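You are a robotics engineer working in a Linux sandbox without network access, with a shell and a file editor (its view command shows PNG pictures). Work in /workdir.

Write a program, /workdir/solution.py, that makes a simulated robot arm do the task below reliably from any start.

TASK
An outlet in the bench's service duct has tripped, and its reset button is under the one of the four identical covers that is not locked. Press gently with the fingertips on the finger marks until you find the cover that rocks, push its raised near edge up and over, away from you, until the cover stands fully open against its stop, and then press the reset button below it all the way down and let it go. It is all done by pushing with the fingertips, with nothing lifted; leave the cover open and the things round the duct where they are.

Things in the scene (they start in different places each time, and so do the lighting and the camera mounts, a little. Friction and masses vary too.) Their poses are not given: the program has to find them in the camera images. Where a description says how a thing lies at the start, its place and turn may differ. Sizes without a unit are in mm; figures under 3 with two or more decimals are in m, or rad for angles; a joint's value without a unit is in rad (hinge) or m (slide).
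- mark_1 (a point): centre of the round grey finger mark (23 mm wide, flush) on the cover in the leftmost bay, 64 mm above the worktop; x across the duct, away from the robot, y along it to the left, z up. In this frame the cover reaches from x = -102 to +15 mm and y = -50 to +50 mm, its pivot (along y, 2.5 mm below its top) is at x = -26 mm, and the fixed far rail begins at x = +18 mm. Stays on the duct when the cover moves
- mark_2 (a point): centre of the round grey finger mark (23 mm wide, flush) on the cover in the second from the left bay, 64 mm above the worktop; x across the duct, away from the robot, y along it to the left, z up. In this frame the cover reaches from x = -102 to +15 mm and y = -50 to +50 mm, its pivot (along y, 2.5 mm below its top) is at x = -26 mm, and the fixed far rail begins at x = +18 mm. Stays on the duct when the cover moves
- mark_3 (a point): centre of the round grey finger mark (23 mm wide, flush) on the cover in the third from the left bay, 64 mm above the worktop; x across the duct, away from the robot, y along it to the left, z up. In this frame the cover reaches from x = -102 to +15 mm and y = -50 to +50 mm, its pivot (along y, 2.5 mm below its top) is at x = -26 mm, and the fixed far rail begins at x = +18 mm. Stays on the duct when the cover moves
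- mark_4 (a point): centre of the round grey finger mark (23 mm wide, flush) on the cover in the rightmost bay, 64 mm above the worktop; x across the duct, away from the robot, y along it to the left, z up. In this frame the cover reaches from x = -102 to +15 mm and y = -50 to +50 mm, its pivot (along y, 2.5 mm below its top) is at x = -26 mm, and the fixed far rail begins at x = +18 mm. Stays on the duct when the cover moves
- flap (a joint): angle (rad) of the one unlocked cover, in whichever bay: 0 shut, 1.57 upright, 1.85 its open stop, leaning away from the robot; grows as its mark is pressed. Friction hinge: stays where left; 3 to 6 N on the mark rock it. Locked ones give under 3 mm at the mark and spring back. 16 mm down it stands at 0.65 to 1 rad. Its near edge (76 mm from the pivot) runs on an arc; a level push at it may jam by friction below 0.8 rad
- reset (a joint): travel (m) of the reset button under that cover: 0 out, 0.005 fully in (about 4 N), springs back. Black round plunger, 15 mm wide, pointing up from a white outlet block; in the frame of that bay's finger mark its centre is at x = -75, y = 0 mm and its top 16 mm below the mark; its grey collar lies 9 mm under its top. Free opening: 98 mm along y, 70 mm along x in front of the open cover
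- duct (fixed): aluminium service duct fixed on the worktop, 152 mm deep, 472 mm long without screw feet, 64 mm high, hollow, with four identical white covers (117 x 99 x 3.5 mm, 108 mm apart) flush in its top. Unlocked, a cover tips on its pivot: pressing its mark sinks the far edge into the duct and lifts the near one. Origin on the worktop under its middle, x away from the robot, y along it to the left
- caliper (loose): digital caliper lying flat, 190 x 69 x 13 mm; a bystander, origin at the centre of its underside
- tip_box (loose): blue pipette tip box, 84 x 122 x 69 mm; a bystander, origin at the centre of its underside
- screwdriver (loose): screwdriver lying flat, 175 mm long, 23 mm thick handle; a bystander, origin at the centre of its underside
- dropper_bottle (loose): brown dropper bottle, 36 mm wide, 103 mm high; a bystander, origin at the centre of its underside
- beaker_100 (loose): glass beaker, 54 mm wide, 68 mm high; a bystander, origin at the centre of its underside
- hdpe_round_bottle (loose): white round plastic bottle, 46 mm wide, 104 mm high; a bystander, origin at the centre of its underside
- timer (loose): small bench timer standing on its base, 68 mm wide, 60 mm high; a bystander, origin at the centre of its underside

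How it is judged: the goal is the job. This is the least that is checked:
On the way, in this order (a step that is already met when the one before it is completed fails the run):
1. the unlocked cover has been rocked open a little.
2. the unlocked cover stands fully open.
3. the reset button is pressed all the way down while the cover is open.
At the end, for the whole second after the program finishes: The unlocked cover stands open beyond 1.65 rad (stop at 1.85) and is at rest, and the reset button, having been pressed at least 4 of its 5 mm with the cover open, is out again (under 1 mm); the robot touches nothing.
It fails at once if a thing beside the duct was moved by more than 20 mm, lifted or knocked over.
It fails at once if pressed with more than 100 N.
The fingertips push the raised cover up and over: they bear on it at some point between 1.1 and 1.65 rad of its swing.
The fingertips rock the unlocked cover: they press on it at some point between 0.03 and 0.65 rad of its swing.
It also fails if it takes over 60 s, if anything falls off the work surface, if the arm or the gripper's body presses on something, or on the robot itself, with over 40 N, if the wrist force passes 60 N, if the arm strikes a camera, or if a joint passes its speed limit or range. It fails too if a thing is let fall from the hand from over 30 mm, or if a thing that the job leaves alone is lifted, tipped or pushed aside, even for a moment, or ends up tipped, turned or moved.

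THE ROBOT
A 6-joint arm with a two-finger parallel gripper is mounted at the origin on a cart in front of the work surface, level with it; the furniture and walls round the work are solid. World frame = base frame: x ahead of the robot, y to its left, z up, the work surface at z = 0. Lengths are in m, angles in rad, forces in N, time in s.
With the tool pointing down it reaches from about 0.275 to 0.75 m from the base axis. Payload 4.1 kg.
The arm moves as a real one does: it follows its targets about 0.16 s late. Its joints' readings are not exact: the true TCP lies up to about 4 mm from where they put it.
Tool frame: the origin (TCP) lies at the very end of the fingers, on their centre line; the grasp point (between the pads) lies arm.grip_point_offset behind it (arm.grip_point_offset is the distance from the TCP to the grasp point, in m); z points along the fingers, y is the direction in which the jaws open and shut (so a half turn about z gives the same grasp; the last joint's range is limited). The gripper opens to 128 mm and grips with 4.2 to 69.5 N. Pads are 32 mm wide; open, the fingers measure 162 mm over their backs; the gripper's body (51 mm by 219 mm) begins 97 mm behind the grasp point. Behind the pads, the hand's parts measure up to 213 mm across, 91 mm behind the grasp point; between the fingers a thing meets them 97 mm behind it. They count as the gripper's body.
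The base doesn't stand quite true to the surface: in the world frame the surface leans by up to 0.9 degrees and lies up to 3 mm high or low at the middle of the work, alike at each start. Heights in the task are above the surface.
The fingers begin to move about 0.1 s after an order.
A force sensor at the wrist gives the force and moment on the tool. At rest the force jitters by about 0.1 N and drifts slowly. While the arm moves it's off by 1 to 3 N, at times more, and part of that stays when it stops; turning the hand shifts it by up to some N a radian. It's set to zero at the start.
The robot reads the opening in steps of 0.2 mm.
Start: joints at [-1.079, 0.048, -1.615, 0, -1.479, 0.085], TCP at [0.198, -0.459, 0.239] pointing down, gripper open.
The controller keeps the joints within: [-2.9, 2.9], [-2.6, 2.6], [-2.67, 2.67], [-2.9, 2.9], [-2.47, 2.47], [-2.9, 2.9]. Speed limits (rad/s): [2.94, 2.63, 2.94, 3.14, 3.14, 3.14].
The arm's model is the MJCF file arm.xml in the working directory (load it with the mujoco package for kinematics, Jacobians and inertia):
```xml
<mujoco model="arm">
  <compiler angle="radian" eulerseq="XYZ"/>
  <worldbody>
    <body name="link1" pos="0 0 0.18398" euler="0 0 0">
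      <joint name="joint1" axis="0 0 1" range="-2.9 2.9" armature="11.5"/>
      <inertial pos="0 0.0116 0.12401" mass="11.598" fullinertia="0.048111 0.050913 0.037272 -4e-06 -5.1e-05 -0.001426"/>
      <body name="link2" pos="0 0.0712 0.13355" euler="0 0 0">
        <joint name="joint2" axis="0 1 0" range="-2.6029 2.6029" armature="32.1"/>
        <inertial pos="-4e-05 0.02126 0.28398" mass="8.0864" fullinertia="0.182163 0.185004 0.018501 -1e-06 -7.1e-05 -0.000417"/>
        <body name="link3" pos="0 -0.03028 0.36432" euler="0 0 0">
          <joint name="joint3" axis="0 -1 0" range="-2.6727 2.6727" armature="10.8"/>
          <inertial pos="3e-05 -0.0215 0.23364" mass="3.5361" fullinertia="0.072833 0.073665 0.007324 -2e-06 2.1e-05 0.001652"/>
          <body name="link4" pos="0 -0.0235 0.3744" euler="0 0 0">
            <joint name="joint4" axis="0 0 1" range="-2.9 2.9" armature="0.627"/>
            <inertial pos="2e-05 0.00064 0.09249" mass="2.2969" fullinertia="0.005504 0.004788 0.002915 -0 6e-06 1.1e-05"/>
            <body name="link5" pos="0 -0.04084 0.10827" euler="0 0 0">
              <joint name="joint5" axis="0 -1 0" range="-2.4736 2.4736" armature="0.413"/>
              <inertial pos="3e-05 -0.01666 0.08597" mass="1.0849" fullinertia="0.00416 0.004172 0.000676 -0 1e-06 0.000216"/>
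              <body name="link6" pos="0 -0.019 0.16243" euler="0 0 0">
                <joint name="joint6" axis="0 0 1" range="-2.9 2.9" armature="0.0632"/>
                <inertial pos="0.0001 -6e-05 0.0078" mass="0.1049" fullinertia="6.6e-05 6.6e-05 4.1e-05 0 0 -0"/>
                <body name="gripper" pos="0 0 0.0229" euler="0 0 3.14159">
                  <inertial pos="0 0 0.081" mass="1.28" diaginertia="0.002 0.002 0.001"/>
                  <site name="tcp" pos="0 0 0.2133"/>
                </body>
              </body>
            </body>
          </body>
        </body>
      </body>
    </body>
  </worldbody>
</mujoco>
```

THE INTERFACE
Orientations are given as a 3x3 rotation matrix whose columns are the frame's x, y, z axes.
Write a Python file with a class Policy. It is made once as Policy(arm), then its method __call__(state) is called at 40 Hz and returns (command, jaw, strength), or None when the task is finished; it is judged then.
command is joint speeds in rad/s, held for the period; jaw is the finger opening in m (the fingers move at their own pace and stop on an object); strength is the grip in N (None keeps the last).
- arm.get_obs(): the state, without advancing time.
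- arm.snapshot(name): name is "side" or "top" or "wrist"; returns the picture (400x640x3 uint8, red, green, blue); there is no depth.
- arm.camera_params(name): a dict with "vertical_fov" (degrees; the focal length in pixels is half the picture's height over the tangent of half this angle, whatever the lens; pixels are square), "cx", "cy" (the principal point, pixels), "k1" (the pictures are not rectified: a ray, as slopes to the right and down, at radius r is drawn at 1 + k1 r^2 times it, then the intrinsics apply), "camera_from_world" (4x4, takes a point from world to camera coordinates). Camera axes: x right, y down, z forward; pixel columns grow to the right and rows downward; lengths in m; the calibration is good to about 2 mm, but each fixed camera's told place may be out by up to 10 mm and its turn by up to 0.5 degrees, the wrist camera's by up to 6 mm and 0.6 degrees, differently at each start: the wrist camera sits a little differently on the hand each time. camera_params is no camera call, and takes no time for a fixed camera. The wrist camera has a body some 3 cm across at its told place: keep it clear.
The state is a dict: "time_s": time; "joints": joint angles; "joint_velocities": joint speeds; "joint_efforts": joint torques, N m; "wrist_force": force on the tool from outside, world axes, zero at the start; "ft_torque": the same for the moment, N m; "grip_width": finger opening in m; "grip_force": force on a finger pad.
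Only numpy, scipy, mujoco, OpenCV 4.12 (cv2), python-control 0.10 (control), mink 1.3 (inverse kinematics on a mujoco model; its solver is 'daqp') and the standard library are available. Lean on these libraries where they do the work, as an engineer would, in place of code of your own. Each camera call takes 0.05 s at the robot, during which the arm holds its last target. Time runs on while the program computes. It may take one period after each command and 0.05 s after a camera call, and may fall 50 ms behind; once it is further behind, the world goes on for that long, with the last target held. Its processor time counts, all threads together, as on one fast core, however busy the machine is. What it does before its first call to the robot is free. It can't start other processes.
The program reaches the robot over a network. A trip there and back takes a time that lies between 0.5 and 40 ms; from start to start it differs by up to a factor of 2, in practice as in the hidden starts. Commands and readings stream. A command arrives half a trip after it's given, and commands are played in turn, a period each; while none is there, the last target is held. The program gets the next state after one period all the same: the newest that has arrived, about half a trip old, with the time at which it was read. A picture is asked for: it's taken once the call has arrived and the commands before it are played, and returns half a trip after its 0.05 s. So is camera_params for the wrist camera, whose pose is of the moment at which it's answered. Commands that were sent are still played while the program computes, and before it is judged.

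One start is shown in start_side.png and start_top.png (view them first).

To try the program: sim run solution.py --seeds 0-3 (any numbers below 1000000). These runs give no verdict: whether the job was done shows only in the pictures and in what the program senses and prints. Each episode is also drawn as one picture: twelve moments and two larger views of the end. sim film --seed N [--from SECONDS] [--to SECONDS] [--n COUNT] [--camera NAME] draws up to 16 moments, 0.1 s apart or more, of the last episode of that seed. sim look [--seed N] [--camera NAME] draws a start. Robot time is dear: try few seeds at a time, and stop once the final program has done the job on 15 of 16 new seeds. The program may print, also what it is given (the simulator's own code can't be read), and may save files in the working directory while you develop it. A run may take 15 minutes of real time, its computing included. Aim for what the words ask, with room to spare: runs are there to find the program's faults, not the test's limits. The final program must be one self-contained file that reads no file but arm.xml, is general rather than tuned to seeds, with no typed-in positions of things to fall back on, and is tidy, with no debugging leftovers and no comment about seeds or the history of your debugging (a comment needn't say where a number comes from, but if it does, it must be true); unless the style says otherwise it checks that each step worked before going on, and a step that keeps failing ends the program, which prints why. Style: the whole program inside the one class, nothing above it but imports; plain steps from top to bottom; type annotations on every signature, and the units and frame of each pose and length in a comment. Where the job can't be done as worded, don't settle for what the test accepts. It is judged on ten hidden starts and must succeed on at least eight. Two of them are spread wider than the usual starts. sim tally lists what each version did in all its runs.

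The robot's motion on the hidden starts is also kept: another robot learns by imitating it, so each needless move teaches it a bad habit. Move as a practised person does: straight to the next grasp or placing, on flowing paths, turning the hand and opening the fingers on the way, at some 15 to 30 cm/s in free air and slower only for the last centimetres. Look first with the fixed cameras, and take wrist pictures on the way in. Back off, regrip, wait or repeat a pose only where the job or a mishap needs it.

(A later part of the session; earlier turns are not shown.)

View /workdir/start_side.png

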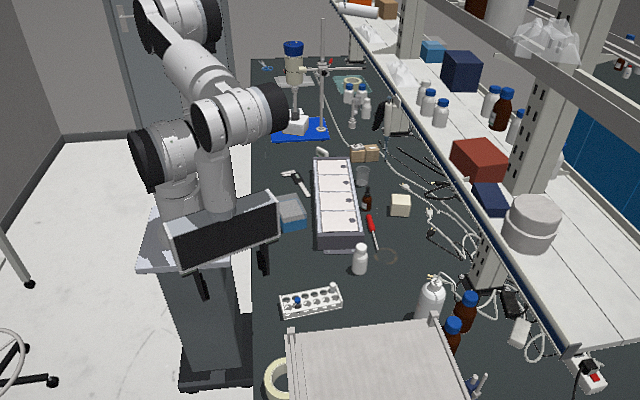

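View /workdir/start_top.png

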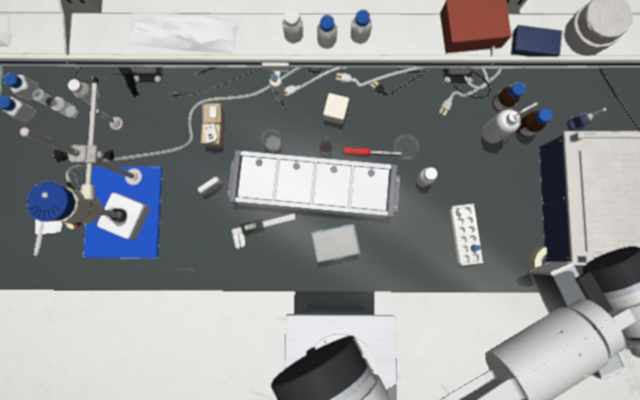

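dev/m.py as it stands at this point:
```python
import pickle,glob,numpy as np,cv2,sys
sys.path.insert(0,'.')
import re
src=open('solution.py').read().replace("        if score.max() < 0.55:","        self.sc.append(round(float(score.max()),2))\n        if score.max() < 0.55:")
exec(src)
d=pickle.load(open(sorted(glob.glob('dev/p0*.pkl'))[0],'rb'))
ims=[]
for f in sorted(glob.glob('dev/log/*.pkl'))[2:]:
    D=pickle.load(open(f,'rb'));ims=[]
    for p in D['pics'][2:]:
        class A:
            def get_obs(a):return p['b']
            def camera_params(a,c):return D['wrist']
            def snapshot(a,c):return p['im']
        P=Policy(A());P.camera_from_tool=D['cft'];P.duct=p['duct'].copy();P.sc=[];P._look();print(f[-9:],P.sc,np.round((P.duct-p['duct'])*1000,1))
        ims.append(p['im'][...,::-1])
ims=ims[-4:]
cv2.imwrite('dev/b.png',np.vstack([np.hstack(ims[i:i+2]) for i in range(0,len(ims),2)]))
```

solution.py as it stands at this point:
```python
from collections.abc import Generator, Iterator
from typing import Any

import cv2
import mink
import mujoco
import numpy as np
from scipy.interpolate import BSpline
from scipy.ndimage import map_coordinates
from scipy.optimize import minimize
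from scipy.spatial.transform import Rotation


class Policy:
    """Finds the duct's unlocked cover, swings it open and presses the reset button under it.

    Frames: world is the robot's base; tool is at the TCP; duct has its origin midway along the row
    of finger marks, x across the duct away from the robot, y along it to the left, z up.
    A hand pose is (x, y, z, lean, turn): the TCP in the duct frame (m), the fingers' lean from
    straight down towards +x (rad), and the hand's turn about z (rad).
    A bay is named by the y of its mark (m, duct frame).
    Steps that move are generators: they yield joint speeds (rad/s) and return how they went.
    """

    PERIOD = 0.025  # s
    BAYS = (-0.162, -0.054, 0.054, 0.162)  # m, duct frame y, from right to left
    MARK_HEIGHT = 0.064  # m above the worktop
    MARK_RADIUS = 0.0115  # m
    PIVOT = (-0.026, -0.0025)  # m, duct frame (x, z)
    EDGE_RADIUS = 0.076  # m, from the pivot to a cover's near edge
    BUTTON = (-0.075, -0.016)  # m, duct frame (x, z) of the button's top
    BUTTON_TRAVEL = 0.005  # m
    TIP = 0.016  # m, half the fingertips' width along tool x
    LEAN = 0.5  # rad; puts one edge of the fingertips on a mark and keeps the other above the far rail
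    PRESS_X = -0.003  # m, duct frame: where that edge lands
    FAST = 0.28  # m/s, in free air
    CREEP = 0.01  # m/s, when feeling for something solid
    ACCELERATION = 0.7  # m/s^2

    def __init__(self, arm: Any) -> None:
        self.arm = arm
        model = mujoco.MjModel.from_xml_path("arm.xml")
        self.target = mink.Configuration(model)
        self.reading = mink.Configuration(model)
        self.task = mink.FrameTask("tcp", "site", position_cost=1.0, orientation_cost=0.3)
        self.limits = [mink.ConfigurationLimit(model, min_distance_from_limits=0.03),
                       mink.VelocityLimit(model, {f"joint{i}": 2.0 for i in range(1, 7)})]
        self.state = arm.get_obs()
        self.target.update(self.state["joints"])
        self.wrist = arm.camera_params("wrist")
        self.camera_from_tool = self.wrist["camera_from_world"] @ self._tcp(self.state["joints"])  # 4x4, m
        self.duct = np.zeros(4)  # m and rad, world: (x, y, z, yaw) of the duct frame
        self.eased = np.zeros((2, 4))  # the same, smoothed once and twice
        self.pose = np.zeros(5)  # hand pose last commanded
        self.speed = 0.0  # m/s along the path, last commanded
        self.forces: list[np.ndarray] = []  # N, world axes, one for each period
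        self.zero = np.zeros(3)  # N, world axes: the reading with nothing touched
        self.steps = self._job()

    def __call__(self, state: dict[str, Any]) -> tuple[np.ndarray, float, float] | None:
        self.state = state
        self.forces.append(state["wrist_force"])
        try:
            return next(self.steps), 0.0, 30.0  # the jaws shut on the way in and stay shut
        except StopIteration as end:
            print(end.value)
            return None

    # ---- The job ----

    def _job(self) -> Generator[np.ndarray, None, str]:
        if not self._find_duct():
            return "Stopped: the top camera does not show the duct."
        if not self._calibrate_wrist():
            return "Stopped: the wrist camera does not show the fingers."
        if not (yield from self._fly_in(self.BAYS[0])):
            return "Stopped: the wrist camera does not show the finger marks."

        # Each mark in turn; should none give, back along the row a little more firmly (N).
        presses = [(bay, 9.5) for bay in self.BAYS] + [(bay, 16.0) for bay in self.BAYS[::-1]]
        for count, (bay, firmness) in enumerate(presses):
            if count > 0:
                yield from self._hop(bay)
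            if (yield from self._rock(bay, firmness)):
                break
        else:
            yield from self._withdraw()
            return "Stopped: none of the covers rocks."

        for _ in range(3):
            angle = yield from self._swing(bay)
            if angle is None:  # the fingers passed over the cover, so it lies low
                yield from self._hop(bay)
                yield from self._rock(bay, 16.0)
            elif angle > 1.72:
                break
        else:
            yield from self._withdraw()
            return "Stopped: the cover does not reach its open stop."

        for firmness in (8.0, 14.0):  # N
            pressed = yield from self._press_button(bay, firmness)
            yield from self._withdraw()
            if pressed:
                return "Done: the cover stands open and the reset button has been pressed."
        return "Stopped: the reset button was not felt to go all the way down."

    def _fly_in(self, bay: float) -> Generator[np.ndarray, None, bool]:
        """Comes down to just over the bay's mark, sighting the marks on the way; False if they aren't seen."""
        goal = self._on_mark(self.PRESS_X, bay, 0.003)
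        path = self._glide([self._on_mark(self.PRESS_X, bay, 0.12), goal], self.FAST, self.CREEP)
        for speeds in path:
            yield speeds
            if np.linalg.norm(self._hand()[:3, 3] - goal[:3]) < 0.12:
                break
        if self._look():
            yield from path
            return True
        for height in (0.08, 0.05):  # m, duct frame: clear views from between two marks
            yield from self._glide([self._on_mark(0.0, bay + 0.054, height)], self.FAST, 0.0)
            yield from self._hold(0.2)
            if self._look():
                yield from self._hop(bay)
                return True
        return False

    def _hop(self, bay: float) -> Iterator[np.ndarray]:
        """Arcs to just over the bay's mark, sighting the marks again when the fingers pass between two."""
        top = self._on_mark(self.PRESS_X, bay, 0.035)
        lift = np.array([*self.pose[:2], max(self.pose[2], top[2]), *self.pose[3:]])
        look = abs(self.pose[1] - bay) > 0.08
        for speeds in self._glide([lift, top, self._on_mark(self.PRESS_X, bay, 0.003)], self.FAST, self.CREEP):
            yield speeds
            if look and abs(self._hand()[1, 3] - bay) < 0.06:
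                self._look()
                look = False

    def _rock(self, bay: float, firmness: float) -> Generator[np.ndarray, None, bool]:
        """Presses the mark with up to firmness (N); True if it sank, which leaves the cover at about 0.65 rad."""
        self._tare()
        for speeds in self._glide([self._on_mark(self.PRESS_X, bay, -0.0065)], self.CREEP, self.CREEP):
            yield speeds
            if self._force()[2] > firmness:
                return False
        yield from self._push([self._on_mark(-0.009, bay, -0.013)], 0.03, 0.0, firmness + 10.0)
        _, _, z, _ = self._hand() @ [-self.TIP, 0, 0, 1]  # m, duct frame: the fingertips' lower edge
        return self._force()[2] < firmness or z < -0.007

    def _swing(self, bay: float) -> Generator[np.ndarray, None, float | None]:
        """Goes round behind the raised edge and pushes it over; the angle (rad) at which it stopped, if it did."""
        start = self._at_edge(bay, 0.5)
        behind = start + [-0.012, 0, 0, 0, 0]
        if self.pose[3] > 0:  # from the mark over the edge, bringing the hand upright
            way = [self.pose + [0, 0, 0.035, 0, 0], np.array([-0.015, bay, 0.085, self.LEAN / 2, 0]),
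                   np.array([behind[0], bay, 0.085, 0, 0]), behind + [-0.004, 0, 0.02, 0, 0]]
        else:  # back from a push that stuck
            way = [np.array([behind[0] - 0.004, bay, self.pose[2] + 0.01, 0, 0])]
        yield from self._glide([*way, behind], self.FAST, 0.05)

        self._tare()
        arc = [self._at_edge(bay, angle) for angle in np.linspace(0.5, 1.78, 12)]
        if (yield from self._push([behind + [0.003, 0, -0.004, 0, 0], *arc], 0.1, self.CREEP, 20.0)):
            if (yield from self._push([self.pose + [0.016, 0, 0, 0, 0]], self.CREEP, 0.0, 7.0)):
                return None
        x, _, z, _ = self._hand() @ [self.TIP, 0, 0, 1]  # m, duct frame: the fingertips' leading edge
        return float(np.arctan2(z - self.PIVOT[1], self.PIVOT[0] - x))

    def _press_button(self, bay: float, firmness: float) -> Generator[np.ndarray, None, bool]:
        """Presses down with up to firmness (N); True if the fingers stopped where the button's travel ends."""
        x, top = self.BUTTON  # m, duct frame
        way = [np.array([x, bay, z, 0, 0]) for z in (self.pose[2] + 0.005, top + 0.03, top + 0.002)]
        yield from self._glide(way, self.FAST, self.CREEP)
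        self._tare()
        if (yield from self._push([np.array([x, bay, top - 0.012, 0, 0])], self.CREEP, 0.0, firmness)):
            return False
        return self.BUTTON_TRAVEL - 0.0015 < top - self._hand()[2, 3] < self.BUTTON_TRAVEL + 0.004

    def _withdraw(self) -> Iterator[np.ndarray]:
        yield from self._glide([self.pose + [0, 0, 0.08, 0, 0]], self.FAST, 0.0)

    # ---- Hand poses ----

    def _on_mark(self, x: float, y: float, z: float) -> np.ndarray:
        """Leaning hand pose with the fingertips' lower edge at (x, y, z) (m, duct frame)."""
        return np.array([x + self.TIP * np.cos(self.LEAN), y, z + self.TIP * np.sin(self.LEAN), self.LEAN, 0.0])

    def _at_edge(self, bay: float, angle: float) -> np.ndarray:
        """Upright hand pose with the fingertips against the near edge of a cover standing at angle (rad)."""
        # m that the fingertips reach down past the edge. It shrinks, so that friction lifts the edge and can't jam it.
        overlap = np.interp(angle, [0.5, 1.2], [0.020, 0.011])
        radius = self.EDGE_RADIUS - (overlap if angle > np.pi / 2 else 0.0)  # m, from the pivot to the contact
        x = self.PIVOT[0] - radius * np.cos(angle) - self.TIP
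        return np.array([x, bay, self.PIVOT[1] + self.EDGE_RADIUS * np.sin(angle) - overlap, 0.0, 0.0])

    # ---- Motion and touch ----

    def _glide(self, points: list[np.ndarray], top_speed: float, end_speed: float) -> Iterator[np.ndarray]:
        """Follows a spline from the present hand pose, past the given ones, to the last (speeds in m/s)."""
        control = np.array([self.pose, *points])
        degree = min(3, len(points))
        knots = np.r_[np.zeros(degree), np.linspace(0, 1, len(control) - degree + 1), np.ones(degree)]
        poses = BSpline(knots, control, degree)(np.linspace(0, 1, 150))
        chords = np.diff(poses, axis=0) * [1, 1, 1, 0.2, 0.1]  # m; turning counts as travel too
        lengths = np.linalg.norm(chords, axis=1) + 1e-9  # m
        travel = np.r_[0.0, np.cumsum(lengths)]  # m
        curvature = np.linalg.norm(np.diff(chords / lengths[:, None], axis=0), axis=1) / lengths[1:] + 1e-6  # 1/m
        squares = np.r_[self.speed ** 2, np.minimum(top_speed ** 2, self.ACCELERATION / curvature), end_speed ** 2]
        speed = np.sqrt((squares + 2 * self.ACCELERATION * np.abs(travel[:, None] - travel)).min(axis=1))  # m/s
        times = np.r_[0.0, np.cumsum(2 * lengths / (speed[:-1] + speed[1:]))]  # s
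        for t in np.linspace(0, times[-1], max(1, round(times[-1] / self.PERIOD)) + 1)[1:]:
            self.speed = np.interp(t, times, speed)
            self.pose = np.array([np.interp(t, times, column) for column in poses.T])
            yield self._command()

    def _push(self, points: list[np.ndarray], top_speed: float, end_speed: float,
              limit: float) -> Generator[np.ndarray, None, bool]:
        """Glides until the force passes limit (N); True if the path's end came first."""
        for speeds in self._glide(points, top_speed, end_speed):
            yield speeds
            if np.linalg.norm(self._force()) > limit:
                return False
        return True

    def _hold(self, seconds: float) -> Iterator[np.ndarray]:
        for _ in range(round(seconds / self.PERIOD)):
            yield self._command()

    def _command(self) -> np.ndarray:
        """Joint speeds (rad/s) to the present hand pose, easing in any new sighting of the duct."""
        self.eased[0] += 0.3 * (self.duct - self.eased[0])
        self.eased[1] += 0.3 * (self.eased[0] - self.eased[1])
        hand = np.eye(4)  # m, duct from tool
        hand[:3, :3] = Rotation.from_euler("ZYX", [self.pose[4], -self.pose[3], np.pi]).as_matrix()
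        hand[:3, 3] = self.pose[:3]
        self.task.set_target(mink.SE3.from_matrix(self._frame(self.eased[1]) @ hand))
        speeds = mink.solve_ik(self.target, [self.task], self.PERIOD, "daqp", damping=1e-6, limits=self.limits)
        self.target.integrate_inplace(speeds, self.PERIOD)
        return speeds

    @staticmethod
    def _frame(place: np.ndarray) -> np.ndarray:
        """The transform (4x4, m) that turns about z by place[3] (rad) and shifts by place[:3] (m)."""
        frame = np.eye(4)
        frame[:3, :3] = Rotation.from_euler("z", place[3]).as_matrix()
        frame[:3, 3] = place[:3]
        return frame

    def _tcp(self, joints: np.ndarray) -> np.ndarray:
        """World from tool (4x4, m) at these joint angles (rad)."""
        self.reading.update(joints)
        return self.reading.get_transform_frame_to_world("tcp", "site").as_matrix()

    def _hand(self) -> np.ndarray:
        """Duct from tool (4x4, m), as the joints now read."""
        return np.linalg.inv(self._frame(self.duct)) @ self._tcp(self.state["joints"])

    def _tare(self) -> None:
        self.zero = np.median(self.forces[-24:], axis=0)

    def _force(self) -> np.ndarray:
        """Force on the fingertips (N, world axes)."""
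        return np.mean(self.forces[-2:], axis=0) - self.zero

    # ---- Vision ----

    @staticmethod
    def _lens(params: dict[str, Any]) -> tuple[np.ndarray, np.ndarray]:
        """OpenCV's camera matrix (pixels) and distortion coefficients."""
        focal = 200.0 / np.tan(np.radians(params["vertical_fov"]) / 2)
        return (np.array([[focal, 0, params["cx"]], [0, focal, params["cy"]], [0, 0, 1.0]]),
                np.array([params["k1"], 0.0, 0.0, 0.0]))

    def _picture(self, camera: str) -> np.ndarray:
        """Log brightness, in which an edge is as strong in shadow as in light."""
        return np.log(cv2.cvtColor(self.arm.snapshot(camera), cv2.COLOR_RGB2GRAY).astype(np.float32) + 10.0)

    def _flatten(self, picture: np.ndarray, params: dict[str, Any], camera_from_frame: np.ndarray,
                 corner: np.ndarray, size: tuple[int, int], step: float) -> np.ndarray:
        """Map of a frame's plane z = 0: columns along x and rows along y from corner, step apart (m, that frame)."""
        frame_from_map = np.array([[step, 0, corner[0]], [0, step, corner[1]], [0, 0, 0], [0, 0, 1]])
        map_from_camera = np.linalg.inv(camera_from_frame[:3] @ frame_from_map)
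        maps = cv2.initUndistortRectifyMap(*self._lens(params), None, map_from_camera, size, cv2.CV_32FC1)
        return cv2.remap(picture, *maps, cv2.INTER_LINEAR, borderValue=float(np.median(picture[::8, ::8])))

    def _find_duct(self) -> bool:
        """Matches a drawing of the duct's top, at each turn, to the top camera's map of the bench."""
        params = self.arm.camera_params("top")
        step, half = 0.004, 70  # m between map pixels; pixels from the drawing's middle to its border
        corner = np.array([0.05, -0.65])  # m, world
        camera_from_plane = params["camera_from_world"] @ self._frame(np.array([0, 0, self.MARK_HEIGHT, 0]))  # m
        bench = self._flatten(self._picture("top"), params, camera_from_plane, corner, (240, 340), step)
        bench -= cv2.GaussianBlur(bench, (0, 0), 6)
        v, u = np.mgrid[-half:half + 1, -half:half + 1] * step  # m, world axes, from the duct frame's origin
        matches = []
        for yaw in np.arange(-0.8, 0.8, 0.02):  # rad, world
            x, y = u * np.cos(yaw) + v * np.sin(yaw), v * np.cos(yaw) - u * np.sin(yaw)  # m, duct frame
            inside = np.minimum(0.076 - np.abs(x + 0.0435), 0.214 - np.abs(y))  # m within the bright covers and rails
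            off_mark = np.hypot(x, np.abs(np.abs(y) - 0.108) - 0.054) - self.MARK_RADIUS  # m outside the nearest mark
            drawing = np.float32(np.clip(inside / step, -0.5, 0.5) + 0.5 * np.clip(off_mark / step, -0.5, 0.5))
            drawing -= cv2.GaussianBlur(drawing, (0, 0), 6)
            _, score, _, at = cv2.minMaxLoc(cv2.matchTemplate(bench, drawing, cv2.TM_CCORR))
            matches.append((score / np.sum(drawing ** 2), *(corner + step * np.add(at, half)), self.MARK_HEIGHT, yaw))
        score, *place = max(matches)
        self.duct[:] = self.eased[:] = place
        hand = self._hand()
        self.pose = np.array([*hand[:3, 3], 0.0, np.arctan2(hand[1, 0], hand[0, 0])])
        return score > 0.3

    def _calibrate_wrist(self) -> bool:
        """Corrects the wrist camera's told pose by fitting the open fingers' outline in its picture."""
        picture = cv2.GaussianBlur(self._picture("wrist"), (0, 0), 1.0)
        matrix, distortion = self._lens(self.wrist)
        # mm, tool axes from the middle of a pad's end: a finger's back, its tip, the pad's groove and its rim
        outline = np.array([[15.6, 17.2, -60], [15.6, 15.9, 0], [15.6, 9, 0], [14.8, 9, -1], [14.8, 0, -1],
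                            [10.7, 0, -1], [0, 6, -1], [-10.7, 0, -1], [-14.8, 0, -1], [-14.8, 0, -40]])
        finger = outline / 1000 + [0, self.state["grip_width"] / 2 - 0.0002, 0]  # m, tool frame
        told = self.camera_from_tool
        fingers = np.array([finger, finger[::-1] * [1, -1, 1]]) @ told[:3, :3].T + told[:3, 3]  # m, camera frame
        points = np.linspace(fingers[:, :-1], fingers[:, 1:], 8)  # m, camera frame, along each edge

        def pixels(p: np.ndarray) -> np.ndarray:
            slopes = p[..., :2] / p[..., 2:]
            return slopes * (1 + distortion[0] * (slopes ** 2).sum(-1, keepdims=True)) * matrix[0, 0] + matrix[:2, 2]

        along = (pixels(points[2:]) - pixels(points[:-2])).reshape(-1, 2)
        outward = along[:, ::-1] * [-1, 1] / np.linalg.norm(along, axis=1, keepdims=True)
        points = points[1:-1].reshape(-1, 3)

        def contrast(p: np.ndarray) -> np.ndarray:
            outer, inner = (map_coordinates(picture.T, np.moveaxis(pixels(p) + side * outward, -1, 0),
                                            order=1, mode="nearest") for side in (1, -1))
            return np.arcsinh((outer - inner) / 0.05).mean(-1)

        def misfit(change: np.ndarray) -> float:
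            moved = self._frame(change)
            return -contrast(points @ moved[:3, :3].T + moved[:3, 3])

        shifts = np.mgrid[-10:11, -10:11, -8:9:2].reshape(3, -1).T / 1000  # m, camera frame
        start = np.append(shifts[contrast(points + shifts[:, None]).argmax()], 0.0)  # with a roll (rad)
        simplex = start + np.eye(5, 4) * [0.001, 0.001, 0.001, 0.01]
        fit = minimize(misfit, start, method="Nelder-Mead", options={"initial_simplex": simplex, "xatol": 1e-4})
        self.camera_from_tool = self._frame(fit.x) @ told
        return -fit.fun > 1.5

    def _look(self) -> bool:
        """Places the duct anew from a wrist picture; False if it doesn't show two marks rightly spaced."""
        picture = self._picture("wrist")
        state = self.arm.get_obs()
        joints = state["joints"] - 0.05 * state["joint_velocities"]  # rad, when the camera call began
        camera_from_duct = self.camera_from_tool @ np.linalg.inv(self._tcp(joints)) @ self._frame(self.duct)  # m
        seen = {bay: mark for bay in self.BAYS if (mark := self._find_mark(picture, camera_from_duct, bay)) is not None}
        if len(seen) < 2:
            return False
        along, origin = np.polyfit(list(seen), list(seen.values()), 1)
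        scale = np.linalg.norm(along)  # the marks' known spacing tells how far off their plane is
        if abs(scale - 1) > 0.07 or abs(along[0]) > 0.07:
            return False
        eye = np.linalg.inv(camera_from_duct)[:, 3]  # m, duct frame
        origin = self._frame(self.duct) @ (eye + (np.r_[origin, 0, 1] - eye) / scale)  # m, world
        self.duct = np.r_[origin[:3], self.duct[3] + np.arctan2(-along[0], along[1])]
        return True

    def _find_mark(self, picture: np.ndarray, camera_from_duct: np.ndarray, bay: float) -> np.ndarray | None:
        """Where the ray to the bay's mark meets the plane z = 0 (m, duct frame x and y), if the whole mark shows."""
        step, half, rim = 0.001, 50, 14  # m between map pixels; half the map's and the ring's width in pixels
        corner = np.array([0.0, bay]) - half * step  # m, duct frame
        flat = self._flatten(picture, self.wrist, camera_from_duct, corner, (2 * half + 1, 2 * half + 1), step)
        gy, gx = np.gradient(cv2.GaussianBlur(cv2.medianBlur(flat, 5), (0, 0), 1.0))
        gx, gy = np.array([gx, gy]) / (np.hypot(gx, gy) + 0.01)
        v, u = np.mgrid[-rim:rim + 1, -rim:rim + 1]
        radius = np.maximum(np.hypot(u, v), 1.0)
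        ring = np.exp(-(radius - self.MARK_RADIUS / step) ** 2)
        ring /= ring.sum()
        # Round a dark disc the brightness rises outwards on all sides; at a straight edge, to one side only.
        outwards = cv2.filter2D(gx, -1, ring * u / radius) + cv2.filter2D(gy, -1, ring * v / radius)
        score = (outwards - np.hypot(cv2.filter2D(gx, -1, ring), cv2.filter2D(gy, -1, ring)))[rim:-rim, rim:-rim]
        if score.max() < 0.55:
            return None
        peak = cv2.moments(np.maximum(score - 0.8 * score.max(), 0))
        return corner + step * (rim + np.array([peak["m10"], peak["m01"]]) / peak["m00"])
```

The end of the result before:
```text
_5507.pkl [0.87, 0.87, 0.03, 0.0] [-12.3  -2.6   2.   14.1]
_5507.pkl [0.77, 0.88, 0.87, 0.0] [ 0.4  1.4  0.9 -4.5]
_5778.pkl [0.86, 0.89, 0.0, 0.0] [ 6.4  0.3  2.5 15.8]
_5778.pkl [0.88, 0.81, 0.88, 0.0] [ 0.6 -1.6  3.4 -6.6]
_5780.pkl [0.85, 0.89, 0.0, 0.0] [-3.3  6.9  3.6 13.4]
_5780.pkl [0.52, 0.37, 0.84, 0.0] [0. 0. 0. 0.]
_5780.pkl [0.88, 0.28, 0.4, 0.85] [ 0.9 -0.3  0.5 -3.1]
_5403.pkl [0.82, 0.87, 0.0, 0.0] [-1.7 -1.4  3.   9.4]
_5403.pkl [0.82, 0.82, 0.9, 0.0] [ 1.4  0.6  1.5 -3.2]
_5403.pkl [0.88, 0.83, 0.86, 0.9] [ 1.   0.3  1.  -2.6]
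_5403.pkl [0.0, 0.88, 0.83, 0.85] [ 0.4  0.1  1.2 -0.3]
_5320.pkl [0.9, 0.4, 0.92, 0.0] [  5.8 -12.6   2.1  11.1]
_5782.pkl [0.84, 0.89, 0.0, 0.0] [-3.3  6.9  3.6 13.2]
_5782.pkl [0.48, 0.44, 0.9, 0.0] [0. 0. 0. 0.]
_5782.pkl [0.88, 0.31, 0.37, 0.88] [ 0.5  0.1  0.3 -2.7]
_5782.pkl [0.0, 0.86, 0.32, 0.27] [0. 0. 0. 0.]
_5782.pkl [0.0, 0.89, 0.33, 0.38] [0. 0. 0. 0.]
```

```bash
cd /workdir; cat > dev/m2.py <<'E'
import pickle,glob,numpy as np,cv2
D=pickle.load(open(sorted(glob.glob('dev/log/*.pkl'))[-1],'rb'))
im=D['pics'][-2]['im'];print(im[290,170:226:2].T)
cv2.imwrite('dev/b.png',cv2.resize(im[250:330,150:450,::-1],None,fx=5,fy=5,interpolation=cv2.INTER_NEAREST))
E
python dev/m2.py
```

View /workdir/dev/b.png

```text
[[239 239 239 240 218 168 180 178 175 170 176 170 171 165 165 161 159 162
  161 157 159 153 152 167 251 245 244 246]
 [241 239 239 242 221 167 181 177 179 173 178 173 172 168 167 164 162 160
  160 160 156 157 154 170 251 246 246 247]
 [239 236 237 236 219 182 194 191 188 184 188 185 183 178 180 176 176 173
  174 169 169 168 167 182 248 243 244 245]]
```

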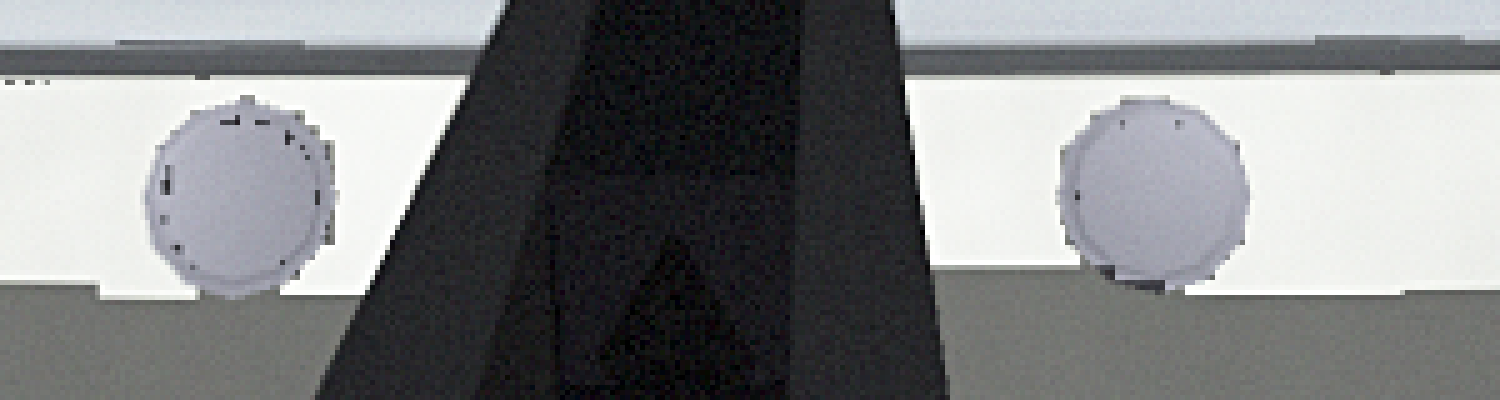

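```bash
cd /workdir; python - <<'E'
s=open('solution.py').read()
s=s.replace("cv2.GaussianBlur(cv2.medianBlur(flat, 5), (0, 0), 1.0)","cv2.GaussianBlur(flat, (0, 0), 0.6)").replace("np.hypot(gx, gy) + 0.01)","np.hypot(gx, gy) + 0.015)")
a=s.index("        ring /= ring.sum()");b=s.index("        if score.max() < 0.55")
s=s[:a]+'''        sector = np.round(np.arctan2(v, u) * 4 / np.pi) % 8
        arcs = [ring * (sector == i) / ring[sector == i].sum() for i in range(8)]
        # Round a dark disc the brightness rises outwards; a shadow's edge may spoil two of its eight arcs.
        rises = [cv2.filter2D(gx, -1, arc * u / radius) + cv2.filter2D(gy, -1, arc * v / radius) for arc in arcs]
        score = np.sort(rises, axis=0)[2:5, rim:-rim, rim:-rim].mean(axis=0)
'''+s[b:]
open('solution.py','w').write(s)
E
sed -i "s/P._look();/import time;t=time.process_time();P._look();print('%.0fms'%((time.process_time()-t)*1000),end=' ');/; s/\[2:\]:\n    D/:/; s/pkl'))\[2:\]/pkl'))[0:]/" dev/m.py; python dev/m.py
```

```text
55ms _5306.pkl [0.89, 0.89, 0.0, 0.0] [  4.6 -11.9   1.8  13.5]
55ms _5326.pkl [0.89, 0.88, 0.0, 0.0] [-8.1 -1.7  4.5  6.1]
54ms _5326.pkl [0.44, 0.88, 0.1, 0.0] [0. 0. 0. 0.]
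54ms _5326.pkl [0.82, 0.84, 0.54, 0.0] [ 2.7  0.7 -0.5 -0.7]
54ms _5326.pkl [0.87, 0.57, 0.87, 0.09] [ 3.2  1.1 -5.4 -6.8]
52ms _5507.pkl [0.88, 0.87, 0.18, 0.0] [-11.8  -2.5   2.   15.6]
53ms _5507.pkl [0.87, 0.87, 0.88, 0.0] [ 1.1  1.3  1.2 -4.7]
54ms _5778.pkl [0.86, 0.86, 0.0, 0.0] [ 6.8  0.4  2.1 17.9]
53ms _5778.pkl [0.85, 0.86, 0.85, 0.0] [ 1.  -1.8  3.3 -6.6]
52ms _5780.pkl [0.85, 0.83, 0.0, 0.0] [-3.   7.2  3.2 15.8]
52ms _5780.pkl [0.75, 0.6, 0.79, 0.0] [1.5 0.2 2.2 0.3]
52ms _5780.pkl [0.84, 0.72, 0.79, 0.82] [ 1.4 -0.3  0.8 -1.7]
52ms _5403.pkl [0.85, 0.87, 0.05, 0.0] [-1.2 -1.2  2.9 12. ]
52ms _5403.pkl [0.81, 0.84, 0.85, 0.0] [ 1.7  0.4  1.6 -2.6]
52ms _5403.pkl [0.83, 0.83, 0.85, 0.85] [ 1.5  0.3  1.  -1.9]
53ms _5403.pkl [0.0, 0.85, 0.83, 0.86] [1.1 0.1 1.3 0.5]
54ms _5320.pkl [0.88, 0.33, 0.9, 0.0] [  6.3 -12.5   2.   11.6]
53ms _5782.pkl [0.85, 0.83, 0.0, 0.0] [-3.1  7.3  3.1 16.3]
54ms _5782.pkl [0.72, 0.78, 0.85, 0.0] [ 1.7 -0.1  2.5 -0.6]
53ms _5782.pkl [0.85, 0.72, 0.78, 0.84] [ 1.2 -0.1  0.6 -2.1]
53ms _5782.pkl [0.0, 0.83, 0.75, 0.74] [ 0.9  0.   1.1 -2.6]
53ms _5782.pkl [0.0, 0.85, 0.74, 0.73] [ 1.3 -0.8  0.5  0.5]
```

```bash
cd /workdir; python - <<'E'
s=open('solution.py').read()
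a=s.index("        step, half, rim = 0.001");
s=s[:a]+'''        step, half, rim = 0.001, 50, 12  # m between map pixels; pixels to the map's border; pixels a mark needs
        corner = np.array([0.0, bay]) - half * step  # m, duct frame
        flat = self._flatten(picture, self.wrist, camera_from_duct, corner, (2 * half + 1, 2 * half + 1), step)
        slope = np.array(np.gradient(cv2.GaussianBlur(flat, (0, 0), 0.6)))
        slope /= np.hypot(*slope) + 0.015
        # Round a dark disc the brightness rises outwards; a shadow's edge may spoil two of its eight arcs.
        rises = []
        for angle in (np.arange(48) + 0.5) * np.pi / 24:
            outward = np.array([np.sin(angle), np.cos(angle)])
            row, column = rim + np.round(outward * self.MARK_RADIUS / step).astype(int)
            rises.append(np.tensordot(outward, slope, 1)[row:, column:][:2 * (half - rim) + 1, :2 * (half - rim) + 1])
        arcs = np.mean(np.split(np.array(rises), 8), axis=1)
        score = np.sort(arcs, axis=0)[2:5].mean(axis=0)
        if score.max() < 0.55:
            return None
        peak = cv2.moments(np.maximum(score - 0.8 * score.max(), 0))
        return corner + step * (rim + np.array([peak["m10"], peak["m01"]]) / peak["m00"])
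'''
s=s.replace("if score.max() < 0.55:","if score.max() < 0.55:")
open('solution.py','w').write(s)
E
python dev/m.py
```

```text
15ms _5306.pkl [0.93, 0.94, 0.02, 0.0] [  4.9 -11.6   1.3  12.8]
13ms _5326.pkl [0.92, 0.93, 0.0, 0.0] [-8.1 -1.7  4.3  7. ]
13ms _5326.pkl [0.59, 0.92, 0.15, 0.0] [0. 0. 0. 0.]
13ms _5326.pkl [0.88, 0.9, 0.58, 0.0] [ 2.4  0.8 -0.4  1.9]
13ms _5326.pkl [0.92, 0.72, 0.92, 0.16] [ 4.5  2.4 -5.4 -7.3]
12ms _5507.pkl [0.92, 0.92, 0.19, 0.0] [-11.8  -2.7   2.5  15.2]
12ms _5507.pkl [0.91, 0.91, 0.92, 0.0] [ 1.1  1.3  1.4 -5.5]
12ms _5778.pkl [0.9, 0.9, 0.04, 0.0] [ 6.7  0.5  2.3 18.1]
12ms _5778.pkl [0.91, 0.91, 0.91, 0.0] [ 1.  -1.8  3.4 -6.9]
12ms _5780.pkl [0.9, 0.89, 0.03, 0.0] [-2.8  7.2  3.4 14.2]
12ms _5780.pkl [0.84, 0.83, 0.83, 0.0] [ 1.7  0.1  2.2 -0.9]
13ms _5780.pkl [0.91, 0.85, 0.86, 0.9] [ 1.5 -0.3  1.  -1.7]
12ms _5403.pkl [0.89, 0.91, 0.05, 0.0] [-1.2 -1.1  3.  11.1]
12ms _5403.pkl [0.87, 0.9, 0.92, 0.0] [ 1.9  0.5  1.6 -3.5]
12ms _5403.pkl [0.91, 0.88, 0.9, 0.92] [ 1.5  0.4  1.1 -2.4]
13ms _5403.pkl [0.0, 0.92, 0.89, 0.91] [1.1 0.1 1.5 0.6]
13ms _5320.pkl [0.92, 0.51, 0.93, 0.0] [  6.3 -12.6   2.3  10.8]
12ms _5782.pkl [0.9, 0.89, 0.03, 0.0] [-2.8  7.2  3.4 14.5]
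13ms _5782.pkl [0.85, 0.84, 0.91, 0.0] [ 1.9 -0.2  2.6 -1.9]
12ms _5782.pkl [0.9, 0.76, 0.84, 0.9] [ 1.3 -0.1  0.5 -1.9]
13ms _5782.pkl [0.0, 0.88, 0.83, 0.83] [ 1.  -0.1  1.  -0.4]
13ms _5782.pkl [0.0, 0.88, 0.83, 0.85] [ 1.2 -0.8  0.5  2.3]
```

```bash
cd /workdir; python - <<'E'
s=open('solution.py').read()
s=s.replace("if score.max() < 0.55:","if score.max() < 0.65:")
s=s.replace('''[0, self.state["grip_width"] / 2 - 0.0002, 0]  # m, tool frame''','''[0, 0.064, 0]  # m, tool frame, with the jaws 128 mm open as at the start''')
s=s.replace("        return self._force()[2] < firmness or z < -0.007\n","        return self._force()[2] < firmness or z < -0.007  # no resistance, or deeper than a locked cover gives\n")
s=s.replace('''        for speeds in self._glide([self._on_mark(self.PRESS_X, bay, -0.0065)]''','''        for speeds in self._glide([self._on_mark(self.PRESS_X, bay, -0.0065)]''')
s=s.replace("        return self.BUTTON_TRAVEL - 0.0015 < top - self._hand()[2, 3] < self.BUTTON_TRAVEL + 0.004\n","        depth = top - self._hand()[2, 3]  # m below the button's top; its collar lies at 0.009\n        return self.BUTTON_TRAVEL - 0.001 < depth < 0.009\n")
s=s.replace('''        start = self._at_edge(bay, 0.5)
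        behind = start + [-0.012, 0, 0, 0, 0]
''','''        behind = self._at_edge(bay, 0.5) + [-0.012, 0, 0, 0, 0]
''')
s=s.replace("    A bay is named by","    All paths are lists of hand poses.\n    A bay is named by")
s=s.replace('''    def _withdraw(self) -> Iterator[np.ndarray]:
''','''    def _withdraw(self) -> Iterator[np.ndarray]:
        """Lifts the hand 0.08 m straight up."""
''')
s=s.replace("        row, column = rim","        row, column = rim")
s=s.replace('''        rises = []
        for angle''','''        rises, width = [], 2 * (half - rim) + 1
        for angle''').replace("[row:, column:][:2 * (half - rim) + 1, :2 * (half - rim) + 1]","[row:row + width, column:column + width]")
s=s.replace('''            elif angle > 1.72:
''','''            elif angle > 1.75:  # rad; the stop is at 1.85
''')
open('solution.py','w').write(s)
E
awk 'length>120' solution.py; sed -n 60,165p solution.py; sim run solution.py --seeds 100-103
```

```text

    def __call__(self, state: dict[str, Any]) -> tuple[np.ndarray, float, float] | None:
        self.state = state
        self.forces.append(state["wrist_force"])
        try:
            return next(self.steps), 0.0, 30.0  # the jaws shut on the way in and stay shut
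        except StopIteration as end:
            print(end.value)
            return None

    # ---- The job ----

    def _job(self) -> Generator[np.ndarray, None, str]:
        if not self._find_duct():
            return "Stopped: the top camera does not show the duct."
        if not self._calibrate_wrist():
            return "Stopped: the wrist camera does not show the fingers."
        if not (yield from self._fly_in(self.BAYS[0])):
            return "Stopped: the wrist camera does not show the finger marks."

        # Each mark in turn; should none give, back along the row a little more firmly (N).
        presses = [(bay, 9.5) for bay in self.BAYS] + [(bay, 16.0) for bay in self.BAYS[::-1]]
        for count, (bay, firmness) in enumerate(presses):
            if count > 0:
                yield from self._hop(bay)
            if (yield from self._rock(bay, firmness)):
                break
        else:
            yield from self._withdraw()
            return "Stopped: none of the covers rocks."

        for _ in range(3):
            angle = yield from self._swing(bay)
            if angle is None:  # the fingers passed over the cover, so it lies low
                yield from self._hop(bay)
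                yield from self._rock(bay, 16.0)
            elif angle > 1.75:  # rad; the stop is at 1.85
                break
        else:
            yield from self._withdraw()
            return "Stopped: the cover does not reach its open stop."

        for firmness in (8.0, 14.0):  # N
            pressed = yield from self._press_button(bay, firmness)
            yield from self._withdraw()
            if pressed:
                return "Done: the cover stands open and the reset button has been pressed."
        return "Stopped: the reset button was not felt to go all the way down."

    def _fly_in(self, bay: float) -> Generator[np.ndarray, None, bool]:
        """Comes down to just over the bay's mark, sighting the marks on the way; False if they aren't seen."""
        goal = self._on_mark(self.PRESS_X, bay, 0.003)
        path = self._glide([self._on_mark(self.PRESS_X, bay, 0.12), goal], self.FAST, self.CREEP)
        for speeds in path:
            yield speeds
            if np.linalg.norm(self._hand()[:3, 3] - goal[:3]) < 0.12:
                break
        if self._look():
            yield from path
            return True
        for height in (0.08, 0.05):  # m, duct frame: clear views from between two marks
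            yield from self._glide([self._on_mark(0.0, bay + 0.054, height)], self.FAST, 0.0)
            yield from self._hold(0.2)
            if self._look():
                yield from self._hop(bay)
                return True
        return False

    def _hop(self, bay: float) -> Iterator[np.ndarray]:
        """Arcs to just over the bay's mark, sighting the marks again when the fingers pass between two."""
        top = self._on_mark(self.PRESS_X, bay, 0.035)
        lift = np.array([*self.pose[:2], max(self.pose[2], top[2]), *self.pose[3:]])
        look = abs(self.pose[1] - bay) > 0.08
        for speeds in self._glide([lift, top, self._on_mark(self.PRESS_X, bay, 0.003)], self.FAST, self.CREEP):
            yield speeds
            if look and abs(self._hand()[1, 3] - bay) < 0.06:
                self._look()
                look = False

    def _rock(self, bay: float, firmness: float) -> Generator[np.ndarray, None, bool]:
        """Presses the mark with up to firmness (N); True if it sank, which leaves the cover at about 0.65 rad."""
        self._tare()
        for speeds in self._glide([self._on_mark(self.PRESS_X, bay, -0.0065)], self.CREEP, self.CREEP):
            yield speeds
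            if self._force()[2] > firmness:
                return False
        yield from self._push([self._on_mark(-0.009, bay, -0.013)], 0.03, 0.0, firmness + 10.0)
        _, _, z, _ = self._hand() @ [-self.TIP, 0, 0, 1]  # m, duct frame: the fingertips' lower edge
        return self._force()[2] < firmness or z < -0.007  # no resistance, or deeper than a locked cover gives

    def _swing(self, bay: float) -> Generator[np.ndarray, None, float | None]:
        """Goes round behind the raised edge and pushes it over; the angle (rad) at which it stopped, if it did."""
        behind = self._at_edge(bay, 0.5) + [-0.012, 0, 0, 0, 0]
        if self.pose[3] > 0:  # from the mark over the edge, bringing the hand upright
            way = [self.pose + [0, 0, 0.035, 0, 0], np.array([-0.015, bay, 0.085, self.LEAN / 2, 0]),
                   np.array([behind[0], bay, 0.085, 0, 0]), behind + [-0.004, 0, 0.02, 0, 0]]
        else:  # back from a push that stuck
            way = [np.array([behind[0] - 0.004, bay, self.pose[2] + 0.01, 0, 0])]
        yield from self._glide([*way, behind], self.FAST, 0.05)

        self._tare()
        arc = [self._at_edge(bay, angle) for angle in np.linspace(0.5, 1.78, 12)]
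        if (yield from self._push([behind + [0.003, 0, -0.004, 0, 0], *arc], 0.1, self.CREEP, 20.0)):
            if (yield from self._push([self.pose + [0.016, 0, 0, 0, 0]], self.CREEP, 0.0, 7.0)):
                return None
        x, _, z, _ = self._hand() @ [self.TIP, 0, 0, 1]  # m, duct frame: the fingertips' leading edge
seed 100: ran (14.34 s, 0.05 s of it while the program computed)
  peaks (forces smoothed over 0.04 s; joint_speed as a share of its limit): {'wrist_N': 22.57, 'joint_speed': 0.4}
  printed:
    Done: the cover stands open and the reset button has been pressed.
seed 101: ran (14.39 s)
  peaks (forces smoothed over 0.04 s; joint_speed as a share of its limit): {'wrist_N': 22.56, 'joint_speed': 0.37}
  printed:
    Done: the cover stands open and the reset button has been pressed.
seed 102: ran (16.29 s, 0.07 s of it while the program computed)
  peaks (forces smoothed over 0.04 s; joint_speed as a share of its limit): {'wrist_N': 21.12, 'joint_speed': 0.35}
  printed:
    Done: the cover stands open and the reset button has been pressed.
seed 103: ran (16.14 s, 0.07 s of it while the program computed)
  peaks (forces smoothed over 0.04 s; joint_speed as a share of its limit): {'wrist_N': 19.51, 'joint_speed': 0.4}
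  printed:
    Done: the cover stands open and the reset button has been pressed.
seed 100 drawn, picture: /workdir/pics/film_16_100.png
seed 101 drawn, picture: /workdir/pics/film_16_101.png
seed 102 drawn, picture: /workdir/pics/film_16_102.png
seed 103 drawn, picture: /workdir/pics/film_16_103.png
4 run
```

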